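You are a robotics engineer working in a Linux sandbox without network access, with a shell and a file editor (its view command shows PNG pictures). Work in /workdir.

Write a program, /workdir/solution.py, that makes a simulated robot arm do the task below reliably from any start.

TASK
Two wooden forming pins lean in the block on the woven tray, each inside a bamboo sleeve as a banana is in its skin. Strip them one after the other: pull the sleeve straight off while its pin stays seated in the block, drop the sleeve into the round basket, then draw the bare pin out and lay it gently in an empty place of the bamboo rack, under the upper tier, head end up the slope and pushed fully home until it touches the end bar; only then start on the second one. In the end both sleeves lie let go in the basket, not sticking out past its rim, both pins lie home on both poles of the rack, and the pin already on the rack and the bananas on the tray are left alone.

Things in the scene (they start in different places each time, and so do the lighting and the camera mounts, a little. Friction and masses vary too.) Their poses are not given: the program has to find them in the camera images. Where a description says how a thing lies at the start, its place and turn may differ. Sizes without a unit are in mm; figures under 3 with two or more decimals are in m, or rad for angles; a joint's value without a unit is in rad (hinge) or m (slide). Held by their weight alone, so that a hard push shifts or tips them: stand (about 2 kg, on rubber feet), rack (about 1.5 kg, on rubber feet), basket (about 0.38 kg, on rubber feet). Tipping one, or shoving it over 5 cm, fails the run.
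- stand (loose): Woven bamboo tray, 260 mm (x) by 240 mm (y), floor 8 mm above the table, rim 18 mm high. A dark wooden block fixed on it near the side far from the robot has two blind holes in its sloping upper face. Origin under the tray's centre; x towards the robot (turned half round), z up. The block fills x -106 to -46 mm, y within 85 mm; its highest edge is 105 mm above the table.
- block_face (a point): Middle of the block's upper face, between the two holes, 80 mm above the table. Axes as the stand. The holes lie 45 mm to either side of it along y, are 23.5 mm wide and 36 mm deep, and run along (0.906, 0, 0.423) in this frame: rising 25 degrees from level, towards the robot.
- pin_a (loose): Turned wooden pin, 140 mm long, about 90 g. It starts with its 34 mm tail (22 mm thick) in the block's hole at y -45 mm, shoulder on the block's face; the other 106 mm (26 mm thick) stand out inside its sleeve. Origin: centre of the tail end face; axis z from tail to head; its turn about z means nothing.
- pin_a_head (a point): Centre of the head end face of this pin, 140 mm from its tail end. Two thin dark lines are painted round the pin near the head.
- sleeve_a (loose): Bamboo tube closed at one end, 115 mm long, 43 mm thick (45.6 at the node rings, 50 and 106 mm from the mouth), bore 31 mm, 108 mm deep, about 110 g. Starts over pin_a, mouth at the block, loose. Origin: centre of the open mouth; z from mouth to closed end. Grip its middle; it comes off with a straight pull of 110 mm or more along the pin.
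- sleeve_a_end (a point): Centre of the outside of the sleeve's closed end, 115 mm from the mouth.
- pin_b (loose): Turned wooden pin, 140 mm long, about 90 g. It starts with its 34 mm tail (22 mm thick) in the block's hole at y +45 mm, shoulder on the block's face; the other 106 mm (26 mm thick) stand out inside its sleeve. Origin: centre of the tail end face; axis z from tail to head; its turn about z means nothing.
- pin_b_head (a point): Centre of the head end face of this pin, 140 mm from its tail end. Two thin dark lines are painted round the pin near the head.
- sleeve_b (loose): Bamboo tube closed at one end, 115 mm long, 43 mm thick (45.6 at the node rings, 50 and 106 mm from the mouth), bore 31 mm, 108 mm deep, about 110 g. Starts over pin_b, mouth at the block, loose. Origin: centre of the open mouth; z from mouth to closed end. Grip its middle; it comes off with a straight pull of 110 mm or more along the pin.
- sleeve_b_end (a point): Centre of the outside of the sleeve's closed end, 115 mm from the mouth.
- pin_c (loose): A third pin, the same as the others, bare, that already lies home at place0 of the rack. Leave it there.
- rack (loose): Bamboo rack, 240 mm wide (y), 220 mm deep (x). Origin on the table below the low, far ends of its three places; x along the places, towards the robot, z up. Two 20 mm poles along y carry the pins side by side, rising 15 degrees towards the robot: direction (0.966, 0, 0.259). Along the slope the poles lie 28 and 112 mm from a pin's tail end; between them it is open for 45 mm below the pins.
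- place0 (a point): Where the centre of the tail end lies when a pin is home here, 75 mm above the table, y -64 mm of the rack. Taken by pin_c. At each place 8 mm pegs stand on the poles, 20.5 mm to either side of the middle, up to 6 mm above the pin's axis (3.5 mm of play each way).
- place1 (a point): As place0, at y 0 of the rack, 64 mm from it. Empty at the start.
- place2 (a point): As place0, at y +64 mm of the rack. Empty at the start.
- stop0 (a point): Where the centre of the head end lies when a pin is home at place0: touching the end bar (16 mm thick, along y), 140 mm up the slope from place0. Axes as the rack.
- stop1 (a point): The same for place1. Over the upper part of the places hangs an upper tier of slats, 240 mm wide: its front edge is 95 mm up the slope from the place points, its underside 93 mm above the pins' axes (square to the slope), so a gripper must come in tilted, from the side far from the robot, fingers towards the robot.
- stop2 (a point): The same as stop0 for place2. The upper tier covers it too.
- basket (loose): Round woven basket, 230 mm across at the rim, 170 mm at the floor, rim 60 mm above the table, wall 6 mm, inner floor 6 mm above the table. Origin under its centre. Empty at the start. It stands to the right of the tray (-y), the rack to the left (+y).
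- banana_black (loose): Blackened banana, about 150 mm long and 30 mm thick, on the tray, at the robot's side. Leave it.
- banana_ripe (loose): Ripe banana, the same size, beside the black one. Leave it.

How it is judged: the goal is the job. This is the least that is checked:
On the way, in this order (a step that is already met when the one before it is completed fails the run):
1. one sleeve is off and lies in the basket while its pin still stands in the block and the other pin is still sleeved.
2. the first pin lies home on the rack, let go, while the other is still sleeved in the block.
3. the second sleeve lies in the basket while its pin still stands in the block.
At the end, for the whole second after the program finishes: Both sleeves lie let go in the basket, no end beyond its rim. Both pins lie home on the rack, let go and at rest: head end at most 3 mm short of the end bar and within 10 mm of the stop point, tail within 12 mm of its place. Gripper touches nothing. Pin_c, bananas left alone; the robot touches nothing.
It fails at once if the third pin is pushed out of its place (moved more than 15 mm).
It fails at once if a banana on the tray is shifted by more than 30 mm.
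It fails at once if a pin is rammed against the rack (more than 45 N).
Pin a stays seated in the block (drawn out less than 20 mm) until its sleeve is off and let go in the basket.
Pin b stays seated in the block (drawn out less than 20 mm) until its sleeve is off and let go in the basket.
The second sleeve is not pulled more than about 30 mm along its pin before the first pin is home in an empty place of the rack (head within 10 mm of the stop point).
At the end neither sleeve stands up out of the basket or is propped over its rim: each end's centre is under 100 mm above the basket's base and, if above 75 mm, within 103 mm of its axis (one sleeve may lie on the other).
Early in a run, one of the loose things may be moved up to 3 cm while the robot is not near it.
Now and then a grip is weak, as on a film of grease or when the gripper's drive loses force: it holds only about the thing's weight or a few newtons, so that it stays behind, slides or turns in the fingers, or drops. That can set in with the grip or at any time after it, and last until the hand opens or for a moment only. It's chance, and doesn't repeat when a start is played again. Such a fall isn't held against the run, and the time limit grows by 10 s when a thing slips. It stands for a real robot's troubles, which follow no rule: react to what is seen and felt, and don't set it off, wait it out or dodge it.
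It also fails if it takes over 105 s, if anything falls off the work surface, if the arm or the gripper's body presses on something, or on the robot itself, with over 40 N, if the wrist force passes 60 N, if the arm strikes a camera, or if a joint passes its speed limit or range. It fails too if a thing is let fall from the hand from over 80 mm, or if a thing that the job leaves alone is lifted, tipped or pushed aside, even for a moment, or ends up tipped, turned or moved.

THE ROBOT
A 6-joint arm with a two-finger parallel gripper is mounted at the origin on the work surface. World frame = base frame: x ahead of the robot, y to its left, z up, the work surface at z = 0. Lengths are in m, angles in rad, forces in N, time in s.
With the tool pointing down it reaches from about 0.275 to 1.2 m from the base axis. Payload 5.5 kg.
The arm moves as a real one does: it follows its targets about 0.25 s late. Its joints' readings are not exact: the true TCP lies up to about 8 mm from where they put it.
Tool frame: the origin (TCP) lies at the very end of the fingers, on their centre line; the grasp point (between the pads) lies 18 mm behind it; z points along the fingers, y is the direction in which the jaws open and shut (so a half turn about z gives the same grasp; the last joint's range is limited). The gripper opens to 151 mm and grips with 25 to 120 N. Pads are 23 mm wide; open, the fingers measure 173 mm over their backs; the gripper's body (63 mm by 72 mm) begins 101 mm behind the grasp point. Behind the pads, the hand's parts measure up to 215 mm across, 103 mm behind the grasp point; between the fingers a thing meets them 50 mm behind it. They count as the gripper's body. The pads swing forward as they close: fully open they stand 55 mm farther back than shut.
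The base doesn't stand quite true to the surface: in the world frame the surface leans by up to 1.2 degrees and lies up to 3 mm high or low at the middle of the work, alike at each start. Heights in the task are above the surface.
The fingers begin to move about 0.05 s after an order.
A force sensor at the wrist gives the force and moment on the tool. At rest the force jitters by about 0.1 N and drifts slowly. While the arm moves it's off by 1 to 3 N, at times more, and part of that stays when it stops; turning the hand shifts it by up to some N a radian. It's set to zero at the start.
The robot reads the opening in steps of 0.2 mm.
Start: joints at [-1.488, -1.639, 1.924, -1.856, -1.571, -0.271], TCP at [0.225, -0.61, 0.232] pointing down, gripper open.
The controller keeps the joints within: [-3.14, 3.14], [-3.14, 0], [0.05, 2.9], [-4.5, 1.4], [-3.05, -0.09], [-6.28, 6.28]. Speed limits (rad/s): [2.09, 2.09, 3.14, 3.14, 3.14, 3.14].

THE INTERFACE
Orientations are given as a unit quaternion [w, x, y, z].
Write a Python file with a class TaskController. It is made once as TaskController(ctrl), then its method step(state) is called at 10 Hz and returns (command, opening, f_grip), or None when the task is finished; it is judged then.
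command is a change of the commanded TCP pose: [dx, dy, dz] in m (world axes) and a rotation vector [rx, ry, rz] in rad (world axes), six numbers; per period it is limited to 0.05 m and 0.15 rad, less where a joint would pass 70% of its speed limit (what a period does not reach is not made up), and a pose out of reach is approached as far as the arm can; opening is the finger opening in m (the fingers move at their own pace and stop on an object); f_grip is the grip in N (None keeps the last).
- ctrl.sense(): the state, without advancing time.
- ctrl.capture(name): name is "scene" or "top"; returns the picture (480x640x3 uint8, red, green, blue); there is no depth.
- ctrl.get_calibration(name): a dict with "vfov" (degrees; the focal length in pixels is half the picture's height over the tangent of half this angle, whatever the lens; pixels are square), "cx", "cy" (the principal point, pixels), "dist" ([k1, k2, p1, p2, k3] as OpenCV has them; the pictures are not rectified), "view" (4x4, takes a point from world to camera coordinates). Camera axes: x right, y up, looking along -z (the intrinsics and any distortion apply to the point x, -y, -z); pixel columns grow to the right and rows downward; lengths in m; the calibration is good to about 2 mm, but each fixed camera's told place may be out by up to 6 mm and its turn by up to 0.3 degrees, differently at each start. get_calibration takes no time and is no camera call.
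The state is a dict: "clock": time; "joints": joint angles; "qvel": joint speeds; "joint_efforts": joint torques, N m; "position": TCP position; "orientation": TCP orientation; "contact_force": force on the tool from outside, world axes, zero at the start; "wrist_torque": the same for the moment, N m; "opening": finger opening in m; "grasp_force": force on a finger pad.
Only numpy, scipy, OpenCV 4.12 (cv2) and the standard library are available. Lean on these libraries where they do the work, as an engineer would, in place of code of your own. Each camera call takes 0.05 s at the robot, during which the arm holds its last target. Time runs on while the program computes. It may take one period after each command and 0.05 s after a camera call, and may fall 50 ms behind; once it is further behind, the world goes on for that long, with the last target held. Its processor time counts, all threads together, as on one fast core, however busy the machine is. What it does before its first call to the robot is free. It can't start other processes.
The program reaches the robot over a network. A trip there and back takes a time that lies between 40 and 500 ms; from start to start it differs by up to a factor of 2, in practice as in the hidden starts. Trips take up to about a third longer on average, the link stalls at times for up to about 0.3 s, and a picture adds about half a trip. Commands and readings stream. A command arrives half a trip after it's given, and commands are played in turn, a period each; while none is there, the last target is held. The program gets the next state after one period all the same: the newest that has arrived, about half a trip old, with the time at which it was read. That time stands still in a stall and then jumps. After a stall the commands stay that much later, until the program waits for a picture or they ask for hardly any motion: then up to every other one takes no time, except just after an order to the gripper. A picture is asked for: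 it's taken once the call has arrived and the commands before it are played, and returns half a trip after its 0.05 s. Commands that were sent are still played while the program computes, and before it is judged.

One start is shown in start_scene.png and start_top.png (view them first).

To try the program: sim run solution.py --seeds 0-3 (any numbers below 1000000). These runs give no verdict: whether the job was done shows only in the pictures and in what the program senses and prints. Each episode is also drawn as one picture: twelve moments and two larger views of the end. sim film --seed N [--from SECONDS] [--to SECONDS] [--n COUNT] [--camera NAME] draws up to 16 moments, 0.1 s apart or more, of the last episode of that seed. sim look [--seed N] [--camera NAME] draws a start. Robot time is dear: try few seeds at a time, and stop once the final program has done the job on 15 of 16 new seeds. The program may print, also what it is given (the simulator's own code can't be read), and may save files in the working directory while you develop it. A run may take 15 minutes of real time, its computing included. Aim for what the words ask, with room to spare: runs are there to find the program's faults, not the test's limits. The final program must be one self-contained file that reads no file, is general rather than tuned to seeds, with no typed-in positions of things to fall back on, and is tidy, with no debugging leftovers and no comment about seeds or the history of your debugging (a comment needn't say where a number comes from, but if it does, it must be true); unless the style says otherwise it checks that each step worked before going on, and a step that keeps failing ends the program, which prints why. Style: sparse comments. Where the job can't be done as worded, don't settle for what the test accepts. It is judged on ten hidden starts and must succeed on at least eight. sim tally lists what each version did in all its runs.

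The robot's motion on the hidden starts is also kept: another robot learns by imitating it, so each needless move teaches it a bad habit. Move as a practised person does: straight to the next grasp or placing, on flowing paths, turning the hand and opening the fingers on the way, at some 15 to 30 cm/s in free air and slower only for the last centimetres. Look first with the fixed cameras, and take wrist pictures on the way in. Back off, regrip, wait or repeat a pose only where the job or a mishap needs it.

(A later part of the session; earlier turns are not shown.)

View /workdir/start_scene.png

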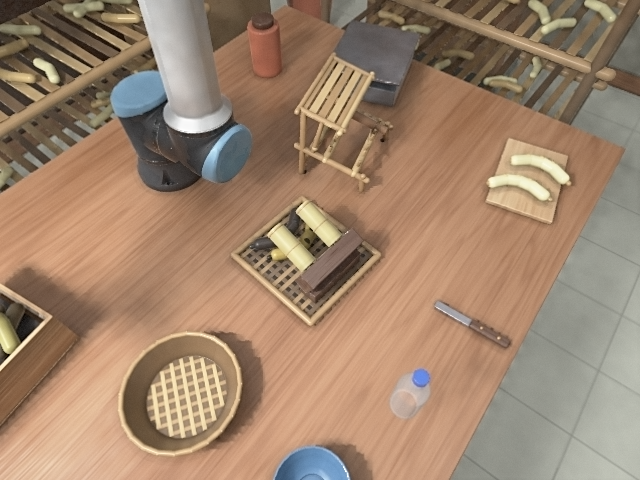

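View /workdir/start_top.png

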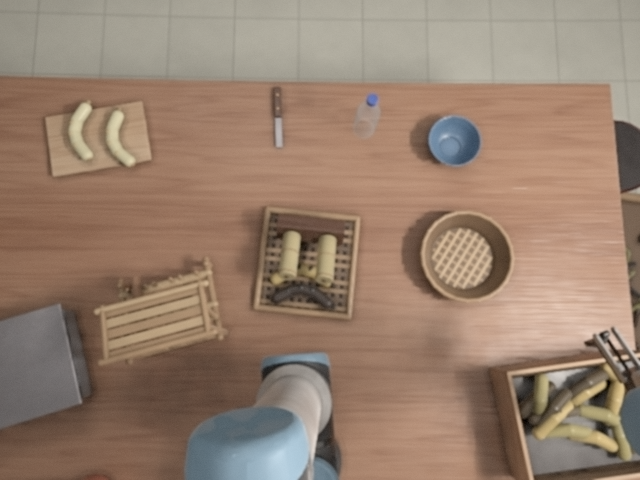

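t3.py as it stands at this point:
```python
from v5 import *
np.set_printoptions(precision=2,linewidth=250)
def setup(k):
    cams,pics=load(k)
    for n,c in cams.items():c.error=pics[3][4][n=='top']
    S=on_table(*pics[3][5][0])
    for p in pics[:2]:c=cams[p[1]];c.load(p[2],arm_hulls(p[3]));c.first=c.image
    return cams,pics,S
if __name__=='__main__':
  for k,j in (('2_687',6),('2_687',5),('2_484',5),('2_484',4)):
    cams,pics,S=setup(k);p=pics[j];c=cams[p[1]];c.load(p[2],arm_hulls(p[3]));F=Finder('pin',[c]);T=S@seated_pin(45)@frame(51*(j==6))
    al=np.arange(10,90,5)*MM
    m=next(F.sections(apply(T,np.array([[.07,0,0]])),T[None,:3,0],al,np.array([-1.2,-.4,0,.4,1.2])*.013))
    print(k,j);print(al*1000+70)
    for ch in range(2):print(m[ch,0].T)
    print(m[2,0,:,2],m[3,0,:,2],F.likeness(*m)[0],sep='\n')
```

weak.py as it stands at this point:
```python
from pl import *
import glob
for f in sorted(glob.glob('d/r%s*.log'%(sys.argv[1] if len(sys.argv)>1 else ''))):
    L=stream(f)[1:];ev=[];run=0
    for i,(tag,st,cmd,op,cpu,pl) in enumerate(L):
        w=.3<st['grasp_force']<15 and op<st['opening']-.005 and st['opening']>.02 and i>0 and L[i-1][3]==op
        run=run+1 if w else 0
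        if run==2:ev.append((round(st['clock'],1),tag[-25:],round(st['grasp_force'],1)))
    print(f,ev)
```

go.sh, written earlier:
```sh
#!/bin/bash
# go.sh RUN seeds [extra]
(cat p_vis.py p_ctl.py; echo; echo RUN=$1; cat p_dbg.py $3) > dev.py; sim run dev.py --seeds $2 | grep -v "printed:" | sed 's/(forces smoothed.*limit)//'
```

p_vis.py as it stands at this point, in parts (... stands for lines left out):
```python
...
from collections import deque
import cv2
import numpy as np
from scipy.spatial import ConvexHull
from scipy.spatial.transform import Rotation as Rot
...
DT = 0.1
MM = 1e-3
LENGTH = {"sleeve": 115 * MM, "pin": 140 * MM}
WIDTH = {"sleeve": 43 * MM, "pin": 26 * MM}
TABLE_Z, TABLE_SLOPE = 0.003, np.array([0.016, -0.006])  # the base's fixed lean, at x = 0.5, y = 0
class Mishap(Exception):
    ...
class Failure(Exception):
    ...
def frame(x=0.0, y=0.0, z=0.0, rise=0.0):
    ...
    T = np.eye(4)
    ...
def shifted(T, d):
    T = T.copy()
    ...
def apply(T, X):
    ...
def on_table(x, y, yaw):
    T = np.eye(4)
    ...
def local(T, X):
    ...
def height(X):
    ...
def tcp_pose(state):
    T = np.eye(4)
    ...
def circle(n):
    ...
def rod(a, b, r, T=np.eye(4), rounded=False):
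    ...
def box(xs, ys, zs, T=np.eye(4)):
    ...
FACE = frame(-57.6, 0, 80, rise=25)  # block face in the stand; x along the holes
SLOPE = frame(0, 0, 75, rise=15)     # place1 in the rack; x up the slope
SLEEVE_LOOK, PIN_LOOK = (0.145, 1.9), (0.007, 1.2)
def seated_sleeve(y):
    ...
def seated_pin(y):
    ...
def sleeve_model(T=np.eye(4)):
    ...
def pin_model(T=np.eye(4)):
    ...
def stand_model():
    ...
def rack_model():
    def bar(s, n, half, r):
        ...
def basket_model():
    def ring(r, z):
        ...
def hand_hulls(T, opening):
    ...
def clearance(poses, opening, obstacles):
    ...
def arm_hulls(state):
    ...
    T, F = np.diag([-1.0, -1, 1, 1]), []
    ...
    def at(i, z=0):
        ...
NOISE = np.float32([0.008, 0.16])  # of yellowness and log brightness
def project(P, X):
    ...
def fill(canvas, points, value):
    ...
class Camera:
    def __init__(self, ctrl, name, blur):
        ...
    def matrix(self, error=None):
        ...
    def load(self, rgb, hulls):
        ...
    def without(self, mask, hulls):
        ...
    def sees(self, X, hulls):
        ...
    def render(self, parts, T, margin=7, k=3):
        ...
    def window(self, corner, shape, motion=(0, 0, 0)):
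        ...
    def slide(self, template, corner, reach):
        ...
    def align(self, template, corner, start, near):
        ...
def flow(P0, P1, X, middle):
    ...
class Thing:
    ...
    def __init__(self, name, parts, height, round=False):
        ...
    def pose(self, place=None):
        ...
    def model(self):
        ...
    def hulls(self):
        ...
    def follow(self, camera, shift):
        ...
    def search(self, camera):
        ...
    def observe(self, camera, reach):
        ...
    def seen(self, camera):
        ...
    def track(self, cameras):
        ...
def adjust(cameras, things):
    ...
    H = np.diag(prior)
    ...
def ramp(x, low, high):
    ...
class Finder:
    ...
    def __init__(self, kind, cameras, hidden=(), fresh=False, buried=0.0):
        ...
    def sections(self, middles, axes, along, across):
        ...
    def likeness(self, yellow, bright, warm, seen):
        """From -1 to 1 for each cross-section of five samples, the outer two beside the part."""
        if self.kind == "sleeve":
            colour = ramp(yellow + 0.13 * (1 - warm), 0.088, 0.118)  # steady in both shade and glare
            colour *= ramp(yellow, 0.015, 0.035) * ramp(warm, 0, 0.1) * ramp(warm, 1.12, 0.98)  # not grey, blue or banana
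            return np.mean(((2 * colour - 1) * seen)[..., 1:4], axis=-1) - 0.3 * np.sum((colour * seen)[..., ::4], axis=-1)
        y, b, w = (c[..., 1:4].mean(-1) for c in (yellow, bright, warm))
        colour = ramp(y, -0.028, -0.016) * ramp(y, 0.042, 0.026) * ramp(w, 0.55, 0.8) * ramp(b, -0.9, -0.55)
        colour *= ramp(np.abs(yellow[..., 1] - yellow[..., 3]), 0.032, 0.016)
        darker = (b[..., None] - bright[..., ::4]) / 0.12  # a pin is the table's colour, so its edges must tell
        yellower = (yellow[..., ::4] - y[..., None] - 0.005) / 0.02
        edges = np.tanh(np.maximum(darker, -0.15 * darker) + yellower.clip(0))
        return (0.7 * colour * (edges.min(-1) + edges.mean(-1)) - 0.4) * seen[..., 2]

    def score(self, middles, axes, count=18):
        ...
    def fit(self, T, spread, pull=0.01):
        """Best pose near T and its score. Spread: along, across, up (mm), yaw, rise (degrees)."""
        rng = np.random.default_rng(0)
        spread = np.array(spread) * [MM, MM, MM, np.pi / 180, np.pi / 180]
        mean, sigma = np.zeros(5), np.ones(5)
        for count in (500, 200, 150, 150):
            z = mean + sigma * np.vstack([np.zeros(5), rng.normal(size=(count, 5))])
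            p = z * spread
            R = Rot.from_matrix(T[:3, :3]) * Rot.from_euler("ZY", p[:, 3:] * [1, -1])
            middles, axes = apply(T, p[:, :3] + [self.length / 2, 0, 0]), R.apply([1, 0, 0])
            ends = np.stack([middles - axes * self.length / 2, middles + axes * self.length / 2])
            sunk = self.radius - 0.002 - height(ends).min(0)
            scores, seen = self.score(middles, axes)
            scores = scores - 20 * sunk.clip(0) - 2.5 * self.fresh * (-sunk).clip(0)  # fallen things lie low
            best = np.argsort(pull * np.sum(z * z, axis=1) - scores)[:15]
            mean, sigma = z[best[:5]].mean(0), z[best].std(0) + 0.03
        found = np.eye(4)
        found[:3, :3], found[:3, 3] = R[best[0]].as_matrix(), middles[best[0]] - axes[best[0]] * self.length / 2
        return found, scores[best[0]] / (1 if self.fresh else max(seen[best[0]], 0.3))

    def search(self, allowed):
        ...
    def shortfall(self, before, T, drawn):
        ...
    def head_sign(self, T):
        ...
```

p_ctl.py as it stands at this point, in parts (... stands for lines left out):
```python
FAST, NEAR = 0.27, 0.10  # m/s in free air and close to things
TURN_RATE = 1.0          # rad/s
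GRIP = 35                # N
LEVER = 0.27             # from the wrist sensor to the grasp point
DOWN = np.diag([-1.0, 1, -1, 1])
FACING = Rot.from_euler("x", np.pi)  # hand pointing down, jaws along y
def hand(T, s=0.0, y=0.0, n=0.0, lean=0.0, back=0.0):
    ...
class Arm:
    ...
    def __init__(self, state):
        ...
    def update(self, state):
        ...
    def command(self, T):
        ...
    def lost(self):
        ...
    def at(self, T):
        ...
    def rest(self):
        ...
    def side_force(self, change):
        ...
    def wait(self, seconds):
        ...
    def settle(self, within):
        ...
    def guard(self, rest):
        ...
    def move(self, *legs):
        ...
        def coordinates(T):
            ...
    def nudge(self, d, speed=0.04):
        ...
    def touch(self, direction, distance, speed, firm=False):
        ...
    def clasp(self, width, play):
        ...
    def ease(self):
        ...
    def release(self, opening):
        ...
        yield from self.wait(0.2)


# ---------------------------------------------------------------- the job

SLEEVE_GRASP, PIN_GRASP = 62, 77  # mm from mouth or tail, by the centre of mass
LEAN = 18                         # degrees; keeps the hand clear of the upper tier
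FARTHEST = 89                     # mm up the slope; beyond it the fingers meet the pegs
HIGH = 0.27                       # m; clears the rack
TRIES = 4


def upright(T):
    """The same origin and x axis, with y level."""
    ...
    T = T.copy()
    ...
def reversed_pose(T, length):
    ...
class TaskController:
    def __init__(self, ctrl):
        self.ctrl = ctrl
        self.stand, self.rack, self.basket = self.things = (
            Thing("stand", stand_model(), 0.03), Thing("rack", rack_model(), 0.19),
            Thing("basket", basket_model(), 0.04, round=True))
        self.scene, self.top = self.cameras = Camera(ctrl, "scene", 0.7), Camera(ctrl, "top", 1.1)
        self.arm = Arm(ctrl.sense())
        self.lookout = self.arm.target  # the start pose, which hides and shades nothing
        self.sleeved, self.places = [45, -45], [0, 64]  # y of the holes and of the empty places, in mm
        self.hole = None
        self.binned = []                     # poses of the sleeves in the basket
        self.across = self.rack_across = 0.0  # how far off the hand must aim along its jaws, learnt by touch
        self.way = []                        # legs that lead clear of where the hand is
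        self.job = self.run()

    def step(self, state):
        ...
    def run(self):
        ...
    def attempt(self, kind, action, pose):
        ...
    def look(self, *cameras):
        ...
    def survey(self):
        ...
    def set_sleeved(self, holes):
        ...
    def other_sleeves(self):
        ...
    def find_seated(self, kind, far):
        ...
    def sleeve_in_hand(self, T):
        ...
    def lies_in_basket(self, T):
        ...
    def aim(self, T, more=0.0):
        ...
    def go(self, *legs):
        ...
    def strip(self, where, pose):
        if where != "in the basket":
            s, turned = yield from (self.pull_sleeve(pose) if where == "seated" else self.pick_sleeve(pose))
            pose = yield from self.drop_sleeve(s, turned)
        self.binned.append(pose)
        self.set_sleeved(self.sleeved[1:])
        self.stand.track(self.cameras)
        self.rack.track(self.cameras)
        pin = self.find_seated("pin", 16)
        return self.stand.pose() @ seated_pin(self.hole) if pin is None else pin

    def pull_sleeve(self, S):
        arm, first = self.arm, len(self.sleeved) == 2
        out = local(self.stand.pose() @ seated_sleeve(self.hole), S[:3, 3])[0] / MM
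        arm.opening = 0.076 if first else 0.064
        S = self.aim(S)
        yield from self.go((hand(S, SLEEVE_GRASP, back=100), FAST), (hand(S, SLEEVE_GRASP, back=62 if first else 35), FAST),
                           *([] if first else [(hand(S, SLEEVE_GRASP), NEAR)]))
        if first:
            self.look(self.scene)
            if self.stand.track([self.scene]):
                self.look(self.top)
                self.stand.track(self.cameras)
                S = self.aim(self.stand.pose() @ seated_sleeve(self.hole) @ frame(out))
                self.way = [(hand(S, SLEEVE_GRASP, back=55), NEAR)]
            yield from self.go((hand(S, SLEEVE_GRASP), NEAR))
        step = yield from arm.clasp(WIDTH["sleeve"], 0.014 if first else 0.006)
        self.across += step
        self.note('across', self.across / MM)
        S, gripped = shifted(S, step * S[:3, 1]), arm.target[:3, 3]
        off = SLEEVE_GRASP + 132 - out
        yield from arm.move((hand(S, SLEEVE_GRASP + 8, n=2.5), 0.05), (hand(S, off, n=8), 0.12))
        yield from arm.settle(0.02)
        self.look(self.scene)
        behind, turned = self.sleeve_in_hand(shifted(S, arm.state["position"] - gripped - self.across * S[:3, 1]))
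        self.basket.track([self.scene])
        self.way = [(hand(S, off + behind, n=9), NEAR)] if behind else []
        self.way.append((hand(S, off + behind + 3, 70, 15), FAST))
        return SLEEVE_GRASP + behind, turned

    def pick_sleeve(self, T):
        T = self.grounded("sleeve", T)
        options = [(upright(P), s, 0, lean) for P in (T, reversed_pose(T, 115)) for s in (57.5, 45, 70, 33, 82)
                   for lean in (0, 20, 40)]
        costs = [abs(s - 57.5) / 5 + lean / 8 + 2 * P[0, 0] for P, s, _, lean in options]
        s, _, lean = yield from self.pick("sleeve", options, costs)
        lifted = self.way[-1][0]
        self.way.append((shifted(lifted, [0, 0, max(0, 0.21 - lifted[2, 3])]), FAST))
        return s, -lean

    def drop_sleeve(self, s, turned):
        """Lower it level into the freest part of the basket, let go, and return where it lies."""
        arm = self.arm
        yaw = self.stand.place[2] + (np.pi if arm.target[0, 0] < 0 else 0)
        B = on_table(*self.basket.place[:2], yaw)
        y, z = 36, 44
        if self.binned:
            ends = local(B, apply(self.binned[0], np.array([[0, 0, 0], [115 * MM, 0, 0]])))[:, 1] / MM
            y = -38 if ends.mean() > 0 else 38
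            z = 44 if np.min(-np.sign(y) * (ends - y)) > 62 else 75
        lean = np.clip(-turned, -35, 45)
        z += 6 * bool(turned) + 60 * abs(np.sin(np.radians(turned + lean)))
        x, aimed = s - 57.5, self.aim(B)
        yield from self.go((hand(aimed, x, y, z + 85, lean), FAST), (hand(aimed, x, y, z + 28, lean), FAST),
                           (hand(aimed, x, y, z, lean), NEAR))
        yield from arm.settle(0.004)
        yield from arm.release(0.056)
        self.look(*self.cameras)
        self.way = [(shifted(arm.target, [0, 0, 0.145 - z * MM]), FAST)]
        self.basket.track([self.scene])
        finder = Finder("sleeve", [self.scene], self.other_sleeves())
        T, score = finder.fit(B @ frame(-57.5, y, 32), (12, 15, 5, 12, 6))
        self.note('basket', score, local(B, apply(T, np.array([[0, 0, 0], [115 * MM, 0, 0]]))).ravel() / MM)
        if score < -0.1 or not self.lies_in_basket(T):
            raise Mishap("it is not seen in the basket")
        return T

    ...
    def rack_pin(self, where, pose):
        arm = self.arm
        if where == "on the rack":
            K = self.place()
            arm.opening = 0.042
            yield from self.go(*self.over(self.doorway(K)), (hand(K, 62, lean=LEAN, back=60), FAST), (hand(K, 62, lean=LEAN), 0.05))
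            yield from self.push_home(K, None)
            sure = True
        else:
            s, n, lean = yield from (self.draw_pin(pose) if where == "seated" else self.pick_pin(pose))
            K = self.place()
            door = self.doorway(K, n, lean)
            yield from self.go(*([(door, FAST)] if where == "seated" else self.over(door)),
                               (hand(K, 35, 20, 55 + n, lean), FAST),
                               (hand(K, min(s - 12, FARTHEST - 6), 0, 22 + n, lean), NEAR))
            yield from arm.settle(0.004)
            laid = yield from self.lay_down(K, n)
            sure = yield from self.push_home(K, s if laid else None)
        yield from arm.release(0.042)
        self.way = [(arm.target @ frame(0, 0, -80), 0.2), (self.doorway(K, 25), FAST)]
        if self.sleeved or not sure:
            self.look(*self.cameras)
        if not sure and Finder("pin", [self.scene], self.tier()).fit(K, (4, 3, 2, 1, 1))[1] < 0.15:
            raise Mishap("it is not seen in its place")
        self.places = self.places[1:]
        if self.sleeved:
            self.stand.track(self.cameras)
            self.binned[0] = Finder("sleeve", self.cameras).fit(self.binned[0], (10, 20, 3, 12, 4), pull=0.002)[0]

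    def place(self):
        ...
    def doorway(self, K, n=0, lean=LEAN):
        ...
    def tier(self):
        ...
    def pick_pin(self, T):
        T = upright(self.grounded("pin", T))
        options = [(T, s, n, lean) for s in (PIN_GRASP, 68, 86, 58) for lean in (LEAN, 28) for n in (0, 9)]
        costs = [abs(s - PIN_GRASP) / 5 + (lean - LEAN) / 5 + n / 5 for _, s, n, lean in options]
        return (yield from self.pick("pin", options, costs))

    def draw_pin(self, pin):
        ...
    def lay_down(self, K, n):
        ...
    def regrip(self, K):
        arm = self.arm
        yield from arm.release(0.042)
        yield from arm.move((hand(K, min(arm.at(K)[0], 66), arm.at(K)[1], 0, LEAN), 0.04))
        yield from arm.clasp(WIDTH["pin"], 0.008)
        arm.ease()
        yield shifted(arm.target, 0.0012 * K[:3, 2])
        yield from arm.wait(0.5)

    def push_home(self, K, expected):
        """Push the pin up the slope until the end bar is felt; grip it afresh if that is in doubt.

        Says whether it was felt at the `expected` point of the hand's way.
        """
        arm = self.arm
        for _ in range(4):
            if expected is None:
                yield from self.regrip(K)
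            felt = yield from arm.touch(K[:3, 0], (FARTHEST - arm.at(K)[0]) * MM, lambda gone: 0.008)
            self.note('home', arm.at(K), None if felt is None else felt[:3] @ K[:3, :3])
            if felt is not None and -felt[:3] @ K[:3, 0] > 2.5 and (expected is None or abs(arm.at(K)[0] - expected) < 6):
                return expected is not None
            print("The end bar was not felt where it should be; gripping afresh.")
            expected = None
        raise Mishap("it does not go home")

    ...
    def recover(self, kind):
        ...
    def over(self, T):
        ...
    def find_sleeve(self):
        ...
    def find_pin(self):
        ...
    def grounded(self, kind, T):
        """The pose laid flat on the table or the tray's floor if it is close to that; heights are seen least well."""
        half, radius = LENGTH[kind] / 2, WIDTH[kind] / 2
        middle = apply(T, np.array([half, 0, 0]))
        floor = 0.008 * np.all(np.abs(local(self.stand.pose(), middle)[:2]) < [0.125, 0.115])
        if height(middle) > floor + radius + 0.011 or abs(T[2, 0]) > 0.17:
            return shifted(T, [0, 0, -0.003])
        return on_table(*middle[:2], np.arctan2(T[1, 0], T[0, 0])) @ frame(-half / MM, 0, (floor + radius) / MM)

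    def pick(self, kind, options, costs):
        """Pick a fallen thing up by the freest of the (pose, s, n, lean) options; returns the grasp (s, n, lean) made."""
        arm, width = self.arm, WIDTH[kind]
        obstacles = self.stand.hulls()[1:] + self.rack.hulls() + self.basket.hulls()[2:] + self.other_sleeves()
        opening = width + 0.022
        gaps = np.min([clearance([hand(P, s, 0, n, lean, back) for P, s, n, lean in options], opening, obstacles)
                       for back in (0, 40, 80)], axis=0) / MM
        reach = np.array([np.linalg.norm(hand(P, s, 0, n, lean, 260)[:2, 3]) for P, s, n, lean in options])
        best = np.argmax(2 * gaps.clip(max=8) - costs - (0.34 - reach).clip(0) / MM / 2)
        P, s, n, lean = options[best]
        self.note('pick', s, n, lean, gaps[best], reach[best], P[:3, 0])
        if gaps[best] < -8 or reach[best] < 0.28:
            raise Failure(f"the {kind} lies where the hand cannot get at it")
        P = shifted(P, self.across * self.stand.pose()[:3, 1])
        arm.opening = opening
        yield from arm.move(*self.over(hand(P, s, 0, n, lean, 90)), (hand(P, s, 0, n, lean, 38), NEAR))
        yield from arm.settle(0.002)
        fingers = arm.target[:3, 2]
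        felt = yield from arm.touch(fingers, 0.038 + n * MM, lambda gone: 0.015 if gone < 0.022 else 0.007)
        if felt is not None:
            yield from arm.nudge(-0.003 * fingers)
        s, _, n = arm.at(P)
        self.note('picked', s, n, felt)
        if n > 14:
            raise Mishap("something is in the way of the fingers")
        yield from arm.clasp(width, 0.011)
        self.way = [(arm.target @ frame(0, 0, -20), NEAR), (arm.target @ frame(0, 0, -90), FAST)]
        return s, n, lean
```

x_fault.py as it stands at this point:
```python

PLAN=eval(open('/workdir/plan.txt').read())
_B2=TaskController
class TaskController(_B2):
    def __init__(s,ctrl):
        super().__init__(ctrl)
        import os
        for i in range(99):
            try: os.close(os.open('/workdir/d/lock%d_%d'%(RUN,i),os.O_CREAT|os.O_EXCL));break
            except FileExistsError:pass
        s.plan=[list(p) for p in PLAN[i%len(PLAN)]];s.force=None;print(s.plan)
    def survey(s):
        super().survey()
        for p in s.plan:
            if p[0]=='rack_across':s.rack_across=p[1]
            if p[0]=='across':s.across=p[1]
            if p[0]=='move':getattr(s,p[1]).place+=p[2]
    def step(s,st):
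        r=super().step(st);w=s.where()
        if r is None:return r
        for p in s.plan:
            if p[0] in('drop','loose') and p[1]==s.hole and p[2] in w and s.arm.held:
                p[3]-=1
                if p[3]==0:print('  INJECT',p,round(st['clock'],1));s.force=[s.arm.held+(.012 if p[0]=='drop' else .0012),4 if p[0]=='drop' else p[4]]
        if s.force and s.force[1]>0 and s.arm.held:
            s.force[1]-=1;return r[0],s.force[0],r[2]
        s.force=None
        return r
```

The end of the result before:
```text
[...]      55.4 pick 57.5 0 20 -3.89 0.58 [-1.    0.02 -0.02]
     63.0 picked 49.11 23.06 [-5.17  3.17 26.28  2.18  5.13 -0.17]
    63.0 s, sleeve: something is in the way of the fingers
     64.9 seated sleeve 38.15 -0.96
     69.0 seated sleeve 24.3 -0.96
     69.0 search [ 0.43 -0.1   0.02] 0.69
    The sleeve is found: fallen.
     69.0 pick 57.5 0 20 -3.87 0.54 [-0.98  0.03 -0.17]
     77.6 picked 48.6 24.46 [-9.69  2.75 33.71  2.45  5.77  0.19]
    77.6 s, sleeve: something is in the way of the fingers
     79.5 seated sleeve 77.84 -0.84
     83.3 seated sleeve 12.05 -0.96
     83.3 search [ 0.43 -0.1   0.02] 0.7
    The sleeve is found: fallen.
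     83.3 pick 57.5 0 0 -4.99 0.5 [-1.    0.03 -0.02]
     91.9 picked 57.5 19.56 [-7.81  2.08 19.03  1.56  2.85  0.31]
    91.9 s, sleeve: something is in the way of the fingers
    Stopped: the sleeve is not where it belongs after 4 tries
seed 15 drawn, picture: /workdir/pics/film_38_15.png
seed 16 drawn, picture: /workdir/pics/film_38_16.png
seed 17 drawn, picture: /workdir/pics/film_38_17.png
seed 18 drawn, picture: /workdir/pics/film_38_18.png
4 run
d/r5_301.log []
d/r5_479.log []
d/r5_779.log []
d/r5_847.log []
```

```bash
cd /workdir; cat > t8.py <<'E'
from t3 import *
R=[]
for k in ('5_847','5_779','4_779','4_479'):
    cams,pics,S=setup(k)
    for p in pics[-2:]:cams[p[1]].load(p[2],arm_hulls(p[3]))
    B=on_table(*pics[-1][5][2])
    hid=[rod((-3,0,0),(118,0,0),24,S@seated_sleeve(-45))] if k[-3:]=='779' else [rod((0,0,0),(0,0,60),110,B)]
    F=Finder('sleeve',cams.values(),hid,fresh=True);T,sc=F.search(lambda X:X[:,0]>0);print(k,apply(T,np.array([[0,0,0],[.115,0,0]])).ravel()*1000,sc,Finder('sleeve',cams.values(),hid+[rod((-3,0,0),(118,0,0),26,T)],fresh=True).search(lambda X:X[:,0]>0)[1])
    R.append(np.vstack([draw(cams[p[1]],p[2],[T],'sleeve',400) for p in pics[-2:]]))
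cv2.imwrite('a.png',np.hstack(R)[:,:,::-1])
E
sed -i 's/colour = ramp(yellow + 0.13 \* (1 - warm), 0.088, 0.118)/colour = ramp(yellow + 0.13 * (1 - warm) + 0.022 * self.fresh, 0.088, 0.118)/; s/ramp(warm, 1.12, 0.98)/ramp(warm, 1.16, 1.02)/' p_vis.py; python3 t8.py;  OMP_NUM_THREADS=1 python3 v5.py | grep sleeve| cut -c1-110; python3 t8.py >/dev/null
```

View /workdir/a.png

```text
5_847 [ 433.24 -100.07   22.19  545.82 -101.42   45.64] 0.9290050467002796 0.17443214500608403
5_779 [208.7   75.18  23.15 322.93  62.04  20.74] 0.5285845118762444 0.13916528957406313
4_779 [311.16 134.28  26.95 198.54 155.23  16.8 ] 0.649936679548642 0.1548932689684723
4_479 [155.35 -65.98  17.56 268.92 -54.45  31.48] 0.6985284991607673 0.3867727356921051
1_760 sleeve 0.91 0.39s [ 267.2 -300.8   33.7  333.5 -207.8   19.5]  next 0.03
1_760 sleeve 0.72 0.55s [319.  -98.1  30.3 208.5 -68.3  19.5]  next 0.01
1_379 sleeve 0.64 0.33s [ 154.8 -472.4   33.2   85.6 -381.6   19.5]  next 0.07
1_379 sleeve 0.88 0.53s [ 372.  -106.4   19.7  485.1 -118.6   36.6]  next 0.16
1_710 sleeve 0.90 0.36s [ 419.  -177.4   19.7  533.1 -178.    33.4]  next 0.05
1_710 sleeve 0.91 0.56s [ 423.8 -104.5   29.   388.8    4.6   19.7]  next 0.05
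1_285 sleeve 0.83 0.35s [ 179.9 -148.    19.5  290.6 -117.7   26.8]  next 0.07
1_285 sleeve 0.70 0.69s [170.5 -75.6  19.5 283.2 -62.5  38.4]  next 0.11
```

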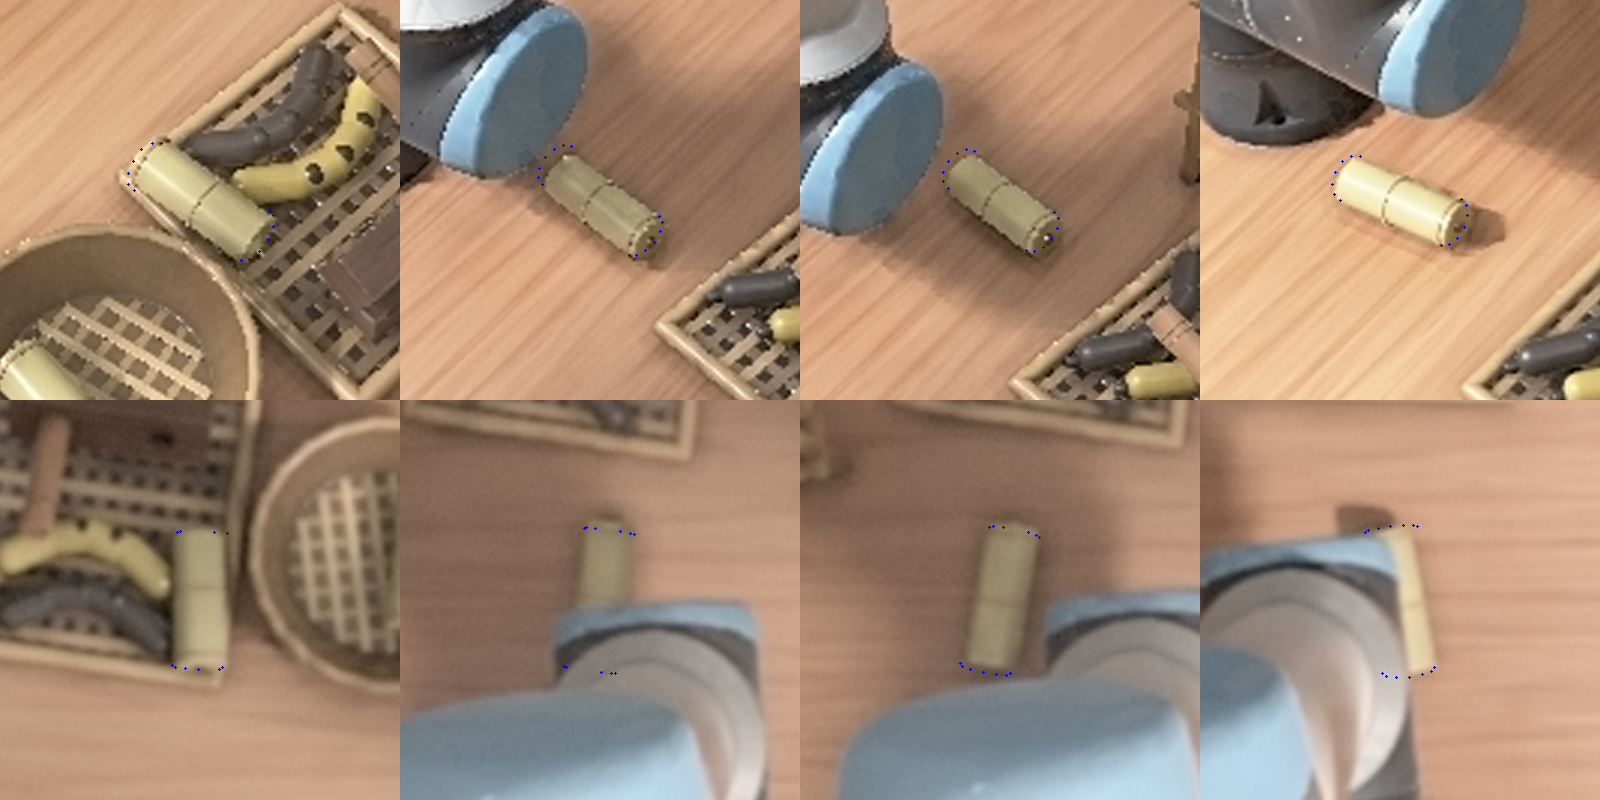

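```bash
cd /workdir; python3 - <<'E'
def rep(a,b,n=1):
    global s
    assert s.count(a)==n,(a,s.count(a))
    s=s.replace(a,b)
s=open('p_vis.py').read()
rep('''            sunk = self.radius - 0.002 - height(ends).min(0)
''','''            gaps = height(ends) - self.radius + 0.002
''')
rep("scores = scores - 20 * sunk.clip(0) - 2.5 * self.fresh * (-sunk).clip(0)  # fallen things lie low","scores = scores + 20 * gaps.min(0).clip(max=0) - 2.5 * self.fresh * gaps.max(0)  # fallen things lie low")
open('p_vis.py','w').write(s)
s=open('p_ctl.py').read()
rep("FARTHEST = 89                     # mm up the slope; beyond it the fingers meet the pegs","FARTHEST = 83                     # mm up the slope; a little beyond it the hand meets the rack")
rep("min(s - 12, FARTHEST - 6)","min(s - 12, FARTHEST - 3)")
rep("min(arm.at(K)[0], 66)","min(arm.at(K)[0], 58)")
rep("(hand(K, 62, lean=LEAN, back=60), FAST), (hand(K, 62, lean=LEAN), 0.05)","(hand(K, 58, lean=LEAN, back=60), FAST), (hand(K, 58, lean=LEAN), 0.05)")
rep("(FARTHEST - arm.at(K)[0]) * MM","(FARTHEST - 2 * (expected is None) - arm.at(K)[0]) * MM")
rep("for s in (57.5, 45, 70, 33, 82)","for s in (57.5, 45, 70, 32, 83, 18, 97)")
rep("abs(s - 57.5) / 5 + lean / 8","abs(s - 57.5) / 8 + lean / 8")
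rep("for s in (PIN_GRASP, 68, 86, 58)","for s in (PIN_GRASP, 68, 58)")
rep("0.015 if gone < 0.022 else 0.007","0.012 if gone < 0.024 + n * MM else 0.005")
rep("abs(T[2, 0]) > 0.17","abs(T[2, 0]) > 0.2")
rep('''        best = np.argmax(2 * gaps.clip(max=8) - costs - (0.34 - reach).clip(0) / MM / 2)
''','''        spots = np.array([apply(P, np.array([s * MM, 0, 0])) for P, s, _, _ in options])
        tried = sum(np.linalg.norm(spots - spot, axis=1) < 0.022 for spot in self.blocked)
        best = np.argmax(2 * gaps.clip(max=8) - costs - 20 * tried - (0.34 - reach).clip(0) / MM / 2)
''')
rep('''        if n > 14:
''','''        if n > 14:
            self.blocked.append(spots[best])
''')
rep('''        self.job = self.run()''','''        self.blocked = []                    # where the fingers could not get down to a fallen thing
        self.job = self.run()''')
rep('''        self.basket.track([self.scene])
        self.way = [(hand(S, off + behind''','''        if behind > 50:
            raise Mishap("it stayed behind on its pin")
        self.basket.track([self.scene])
        self.way = [(hand(S, off + behind''')
open('p_ctl.py','w').write(s)
E
cat > plan.txt <<'E'
[[('drop',45,'drop_sleeve',5),('rack_across',.006)],
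 [('drop',45,'drop_sleeve',11),('drop',-45,'lay_down',6)],
 [('loose',45,'draw_pin/move',1,6),('drop',-45,'drop_sleeve',7)],
 [('drop',-45,'drop_sleeve',14),('loose',45,'pull_sleeve/move',4,10)]]
E
./go.sh 6 15-18 x_fault.py; python3 weak.py 6
```

```text
seed 15: ran (77.26 s, 3.15 s of it while the program computed)
  peaks : {'wrist_N': 9.9, 'joint_speed': 0.35}
    /workdir/d/r6_779
    [['drop', 45, 'drop_sleeve', 5], ['rack_across', 0.006]]
     8.7 across 0.27
     10.7 in hand 2.34 7.68 0.91
       moved basket [18.7 17.2  0. ]
      INJECT ['drop', 45, 'drop_sleeve', 0] 11.2
    12.1 s, sleeve: it slipped out of the fingers
     16.5 seated sleeve 17.66 -0.94
     16.5 search [0.21 0.07 0.02] 0.56
    The sleeve is found: fallen.
     16.5 pick 57.5 0 20 50.0 0.35 [-0.99  0.12 -0.02]
     27.1 picked 57.84 -0.94 None
     33.9 basket 0.13 [-52.38  29.79  32.25  62.15  40.06  30.11]
     33.9 seated pin -1.32 0.87
     38.1 across 0.35
     39.8 shortfall top 0 1.0
     44.1 down [65.   -0.   13.86] [ 0.15 -3.76  8.51] -5.12
     47.1 down [65.   -6.   -0.86] [1.33 0.46 9.28] 0.78
     50.1 home [77.98 -6.   -0.06] [-6.66  0.16 -0.38]
     55.0 across 0.22
     57.0 in hand 4.27 8.29 0.82
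     60.3 basket 0.98 [-52.27 -39.1   36.18  62.61 -37.55  31.2 ]
     60.3 seated pin -10.81 0.63
     64.7 across 0.06
     66.2 shortfall top 0 1.0
     71.2 down [65.    0.   -0.18] [0.33 0.15 7.32] 0.42
     74.3 home [78.95  0.    0.62] [-6.47  0.02 -0.61]
    Done: both sleeves are in the basket and both pins are home.
seed 16: ran (82.82 s, 3.52 s of it while the program computed)
  peaks : {'wrist_N': 10.54, 'joint_speed': 0.33}
    /workdir/d/r6_479
    [['drop', -45, 'drop_sleeve', 14], ['loose', 45, 'pull_sleeve/move', 4, 10]]
     8.1 across 0.24
      INJECT ['loose', 45, 'pull_sleeve/move', 0, 10] 8.4
    9.7 s, sleeve: it slipped out of the fingers
     11.6 seated sleeve 0.41 0.94
    The sleeve is found: seated.
     16.3 across 0.54
     18.3 in hand 4.42 10.66 0.96
       moved basket [ -6.3 -18.3   0. ]
     21.6 basket 0.88 [-60.77  34.39  32.85  54.05  40.06  29.95]
     21.6 seated pin -4.4 0.91
     26.1 across 1.01
     27.6 shortfall top 0 0.56
     33.4 down [65.    0.   -1.27] [ 1.57 -0.79 10.35] -0.99
     36.3 home [77.15 -0.   -0.47] [-7.4  -0.41 -0.38]
     41.5 across 1.1
     43.6 in hand 4.13 9.1 0.9
      INJECT ['drop', -45, 'drop_sleeve', 0] 44.9
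    45.9 s, sleeve: it slipped out of the fingers
     50.4 seated sleeve 53.76 -0.81
     50.4 search [ 0.29 -0.21  0.02] 0.96
    The sleeve is found: fallen.
     50.4 pick 57.5 0 0 11.39 0.39 [-0.97 -0.24 -0.01]
     60.2 picked 57.5 -1.0 None
     65.4 basket 0.93 [-57.96 -27.5   35.81  54.38 -48.22  22.55]
     65.4 seated pin -5.84 0.86
     70.0 across 1.15
     71.5 shortfall top 0 1.0
     76.8 down [65.   -0.   -0.61] [ 1.41 -0.93  9.78] -1.17
     79.9 home [78.75 -0.    0.19] [-6.74 -0.67 -0.23]
    Done: both sleeves are in the basket and both pins are home.
seed 17: stopped at 12.66 s: the force at the wrist passed 60 N (12.66 s, 1.4 s of it while the program computed)
  peaks : {'wrist_N': 62.06, 'joint_speed': 0.25}
    /workdir/d/r6_301
    [['drop', 45, 'drop_sleeve', 11], ['drop', -45, 'lay_down', 6]]
     8.6 across 2.84
     10.6 in hand 2.63 4.34 1.08
       moved basket [  0.6 -16.9   0. ]
      INJECT ['drop', 45, 'drop_sleeve', 0] 11.7
    12.5 s, sleeve: it slipped out of the fingers
seed 18: ran (76.07 s, 3.26 s of it while the program computed)
  peaks : {'wrist_N': 10.74, 'joint_speed': 0.32}
    /workdir/d/r6_847
    [['loose', 45, 'draw_pin/move', 1, 6], ['drop', -45, 'drop_sleeve', 7]]
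     8.2 across 0.32
     10.0 in hand 2.49 4.47 0.91
       moved basket [ 2.6 30.8  0. ]
     13.0 basket 0.86 [-50.14  30.34  29.46  64.74  26.1   32.85]
     13.0 seated pin -2.99 0.87
     16.9 across 0.83
      INJECT ['loose', 45, 'draw_pin/move', 0, 6] 16.9
     18.4 shortfall top 18.06 1.0
     24.3 down [80.   -0.    0.13] [ 0.86 -0.09  8.2 ] -0.39
     25.5 home [84.    0.    0.93] None
    The end bar was not felt where it should be; gripping afresh.
     31.3 home [70.69  0.1   1.2 ] [-6.86 -0.1  -0.32]
     36.1 across 0.84
     37.9 in hand 4.82 7.54 0.75
      INJECT ['drop', -45, 'drop_sleeve', 0] 38.5
    39.2 s, sleeve: it slipped out of the fingers
     43.5 seated sleeve 18.31 -0.93
     43.5 search [ 0.34 -0.06  0.02] 0.63
    The sleeve is found: fallen.
     43.5 pick 57.5 0 20 50.0 0.37 [-0.97  0.24 -0.02]
     54.1 picked 57.84 -0.94 None
     59.6 basket 0.33 [-51.66 -27.48  32.81  61.92 -45.52  33.95]
     59.6 seated pin -3.83 0.88
     63.5 across 0.94
     65.1 shortfall top 0 1.0
     70.3 down [65.   -0.   -0.34] [ 1.01 -0.61  9.51] -0.68
     73.3 home [78.55 -0.    0.46] [-5.72 -0.34 -0.6 ]
    Done: both sleeves are in the basket and both pins are home.
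seed 15 drawn, picture: /workdir/pics/film_42_15.png
seed 16 drawn, picture: /workdir/pics/film_42_16.png
seed 17 drawn, picture: /workdir/pics/film_42_17.png
seed 18 drawn, picture: /workdir/pics/film_42_18.png
4 run
d/r6_301.log []
d/r6_479.log []
d/r6_779.log []
d/r6_847.log []
```

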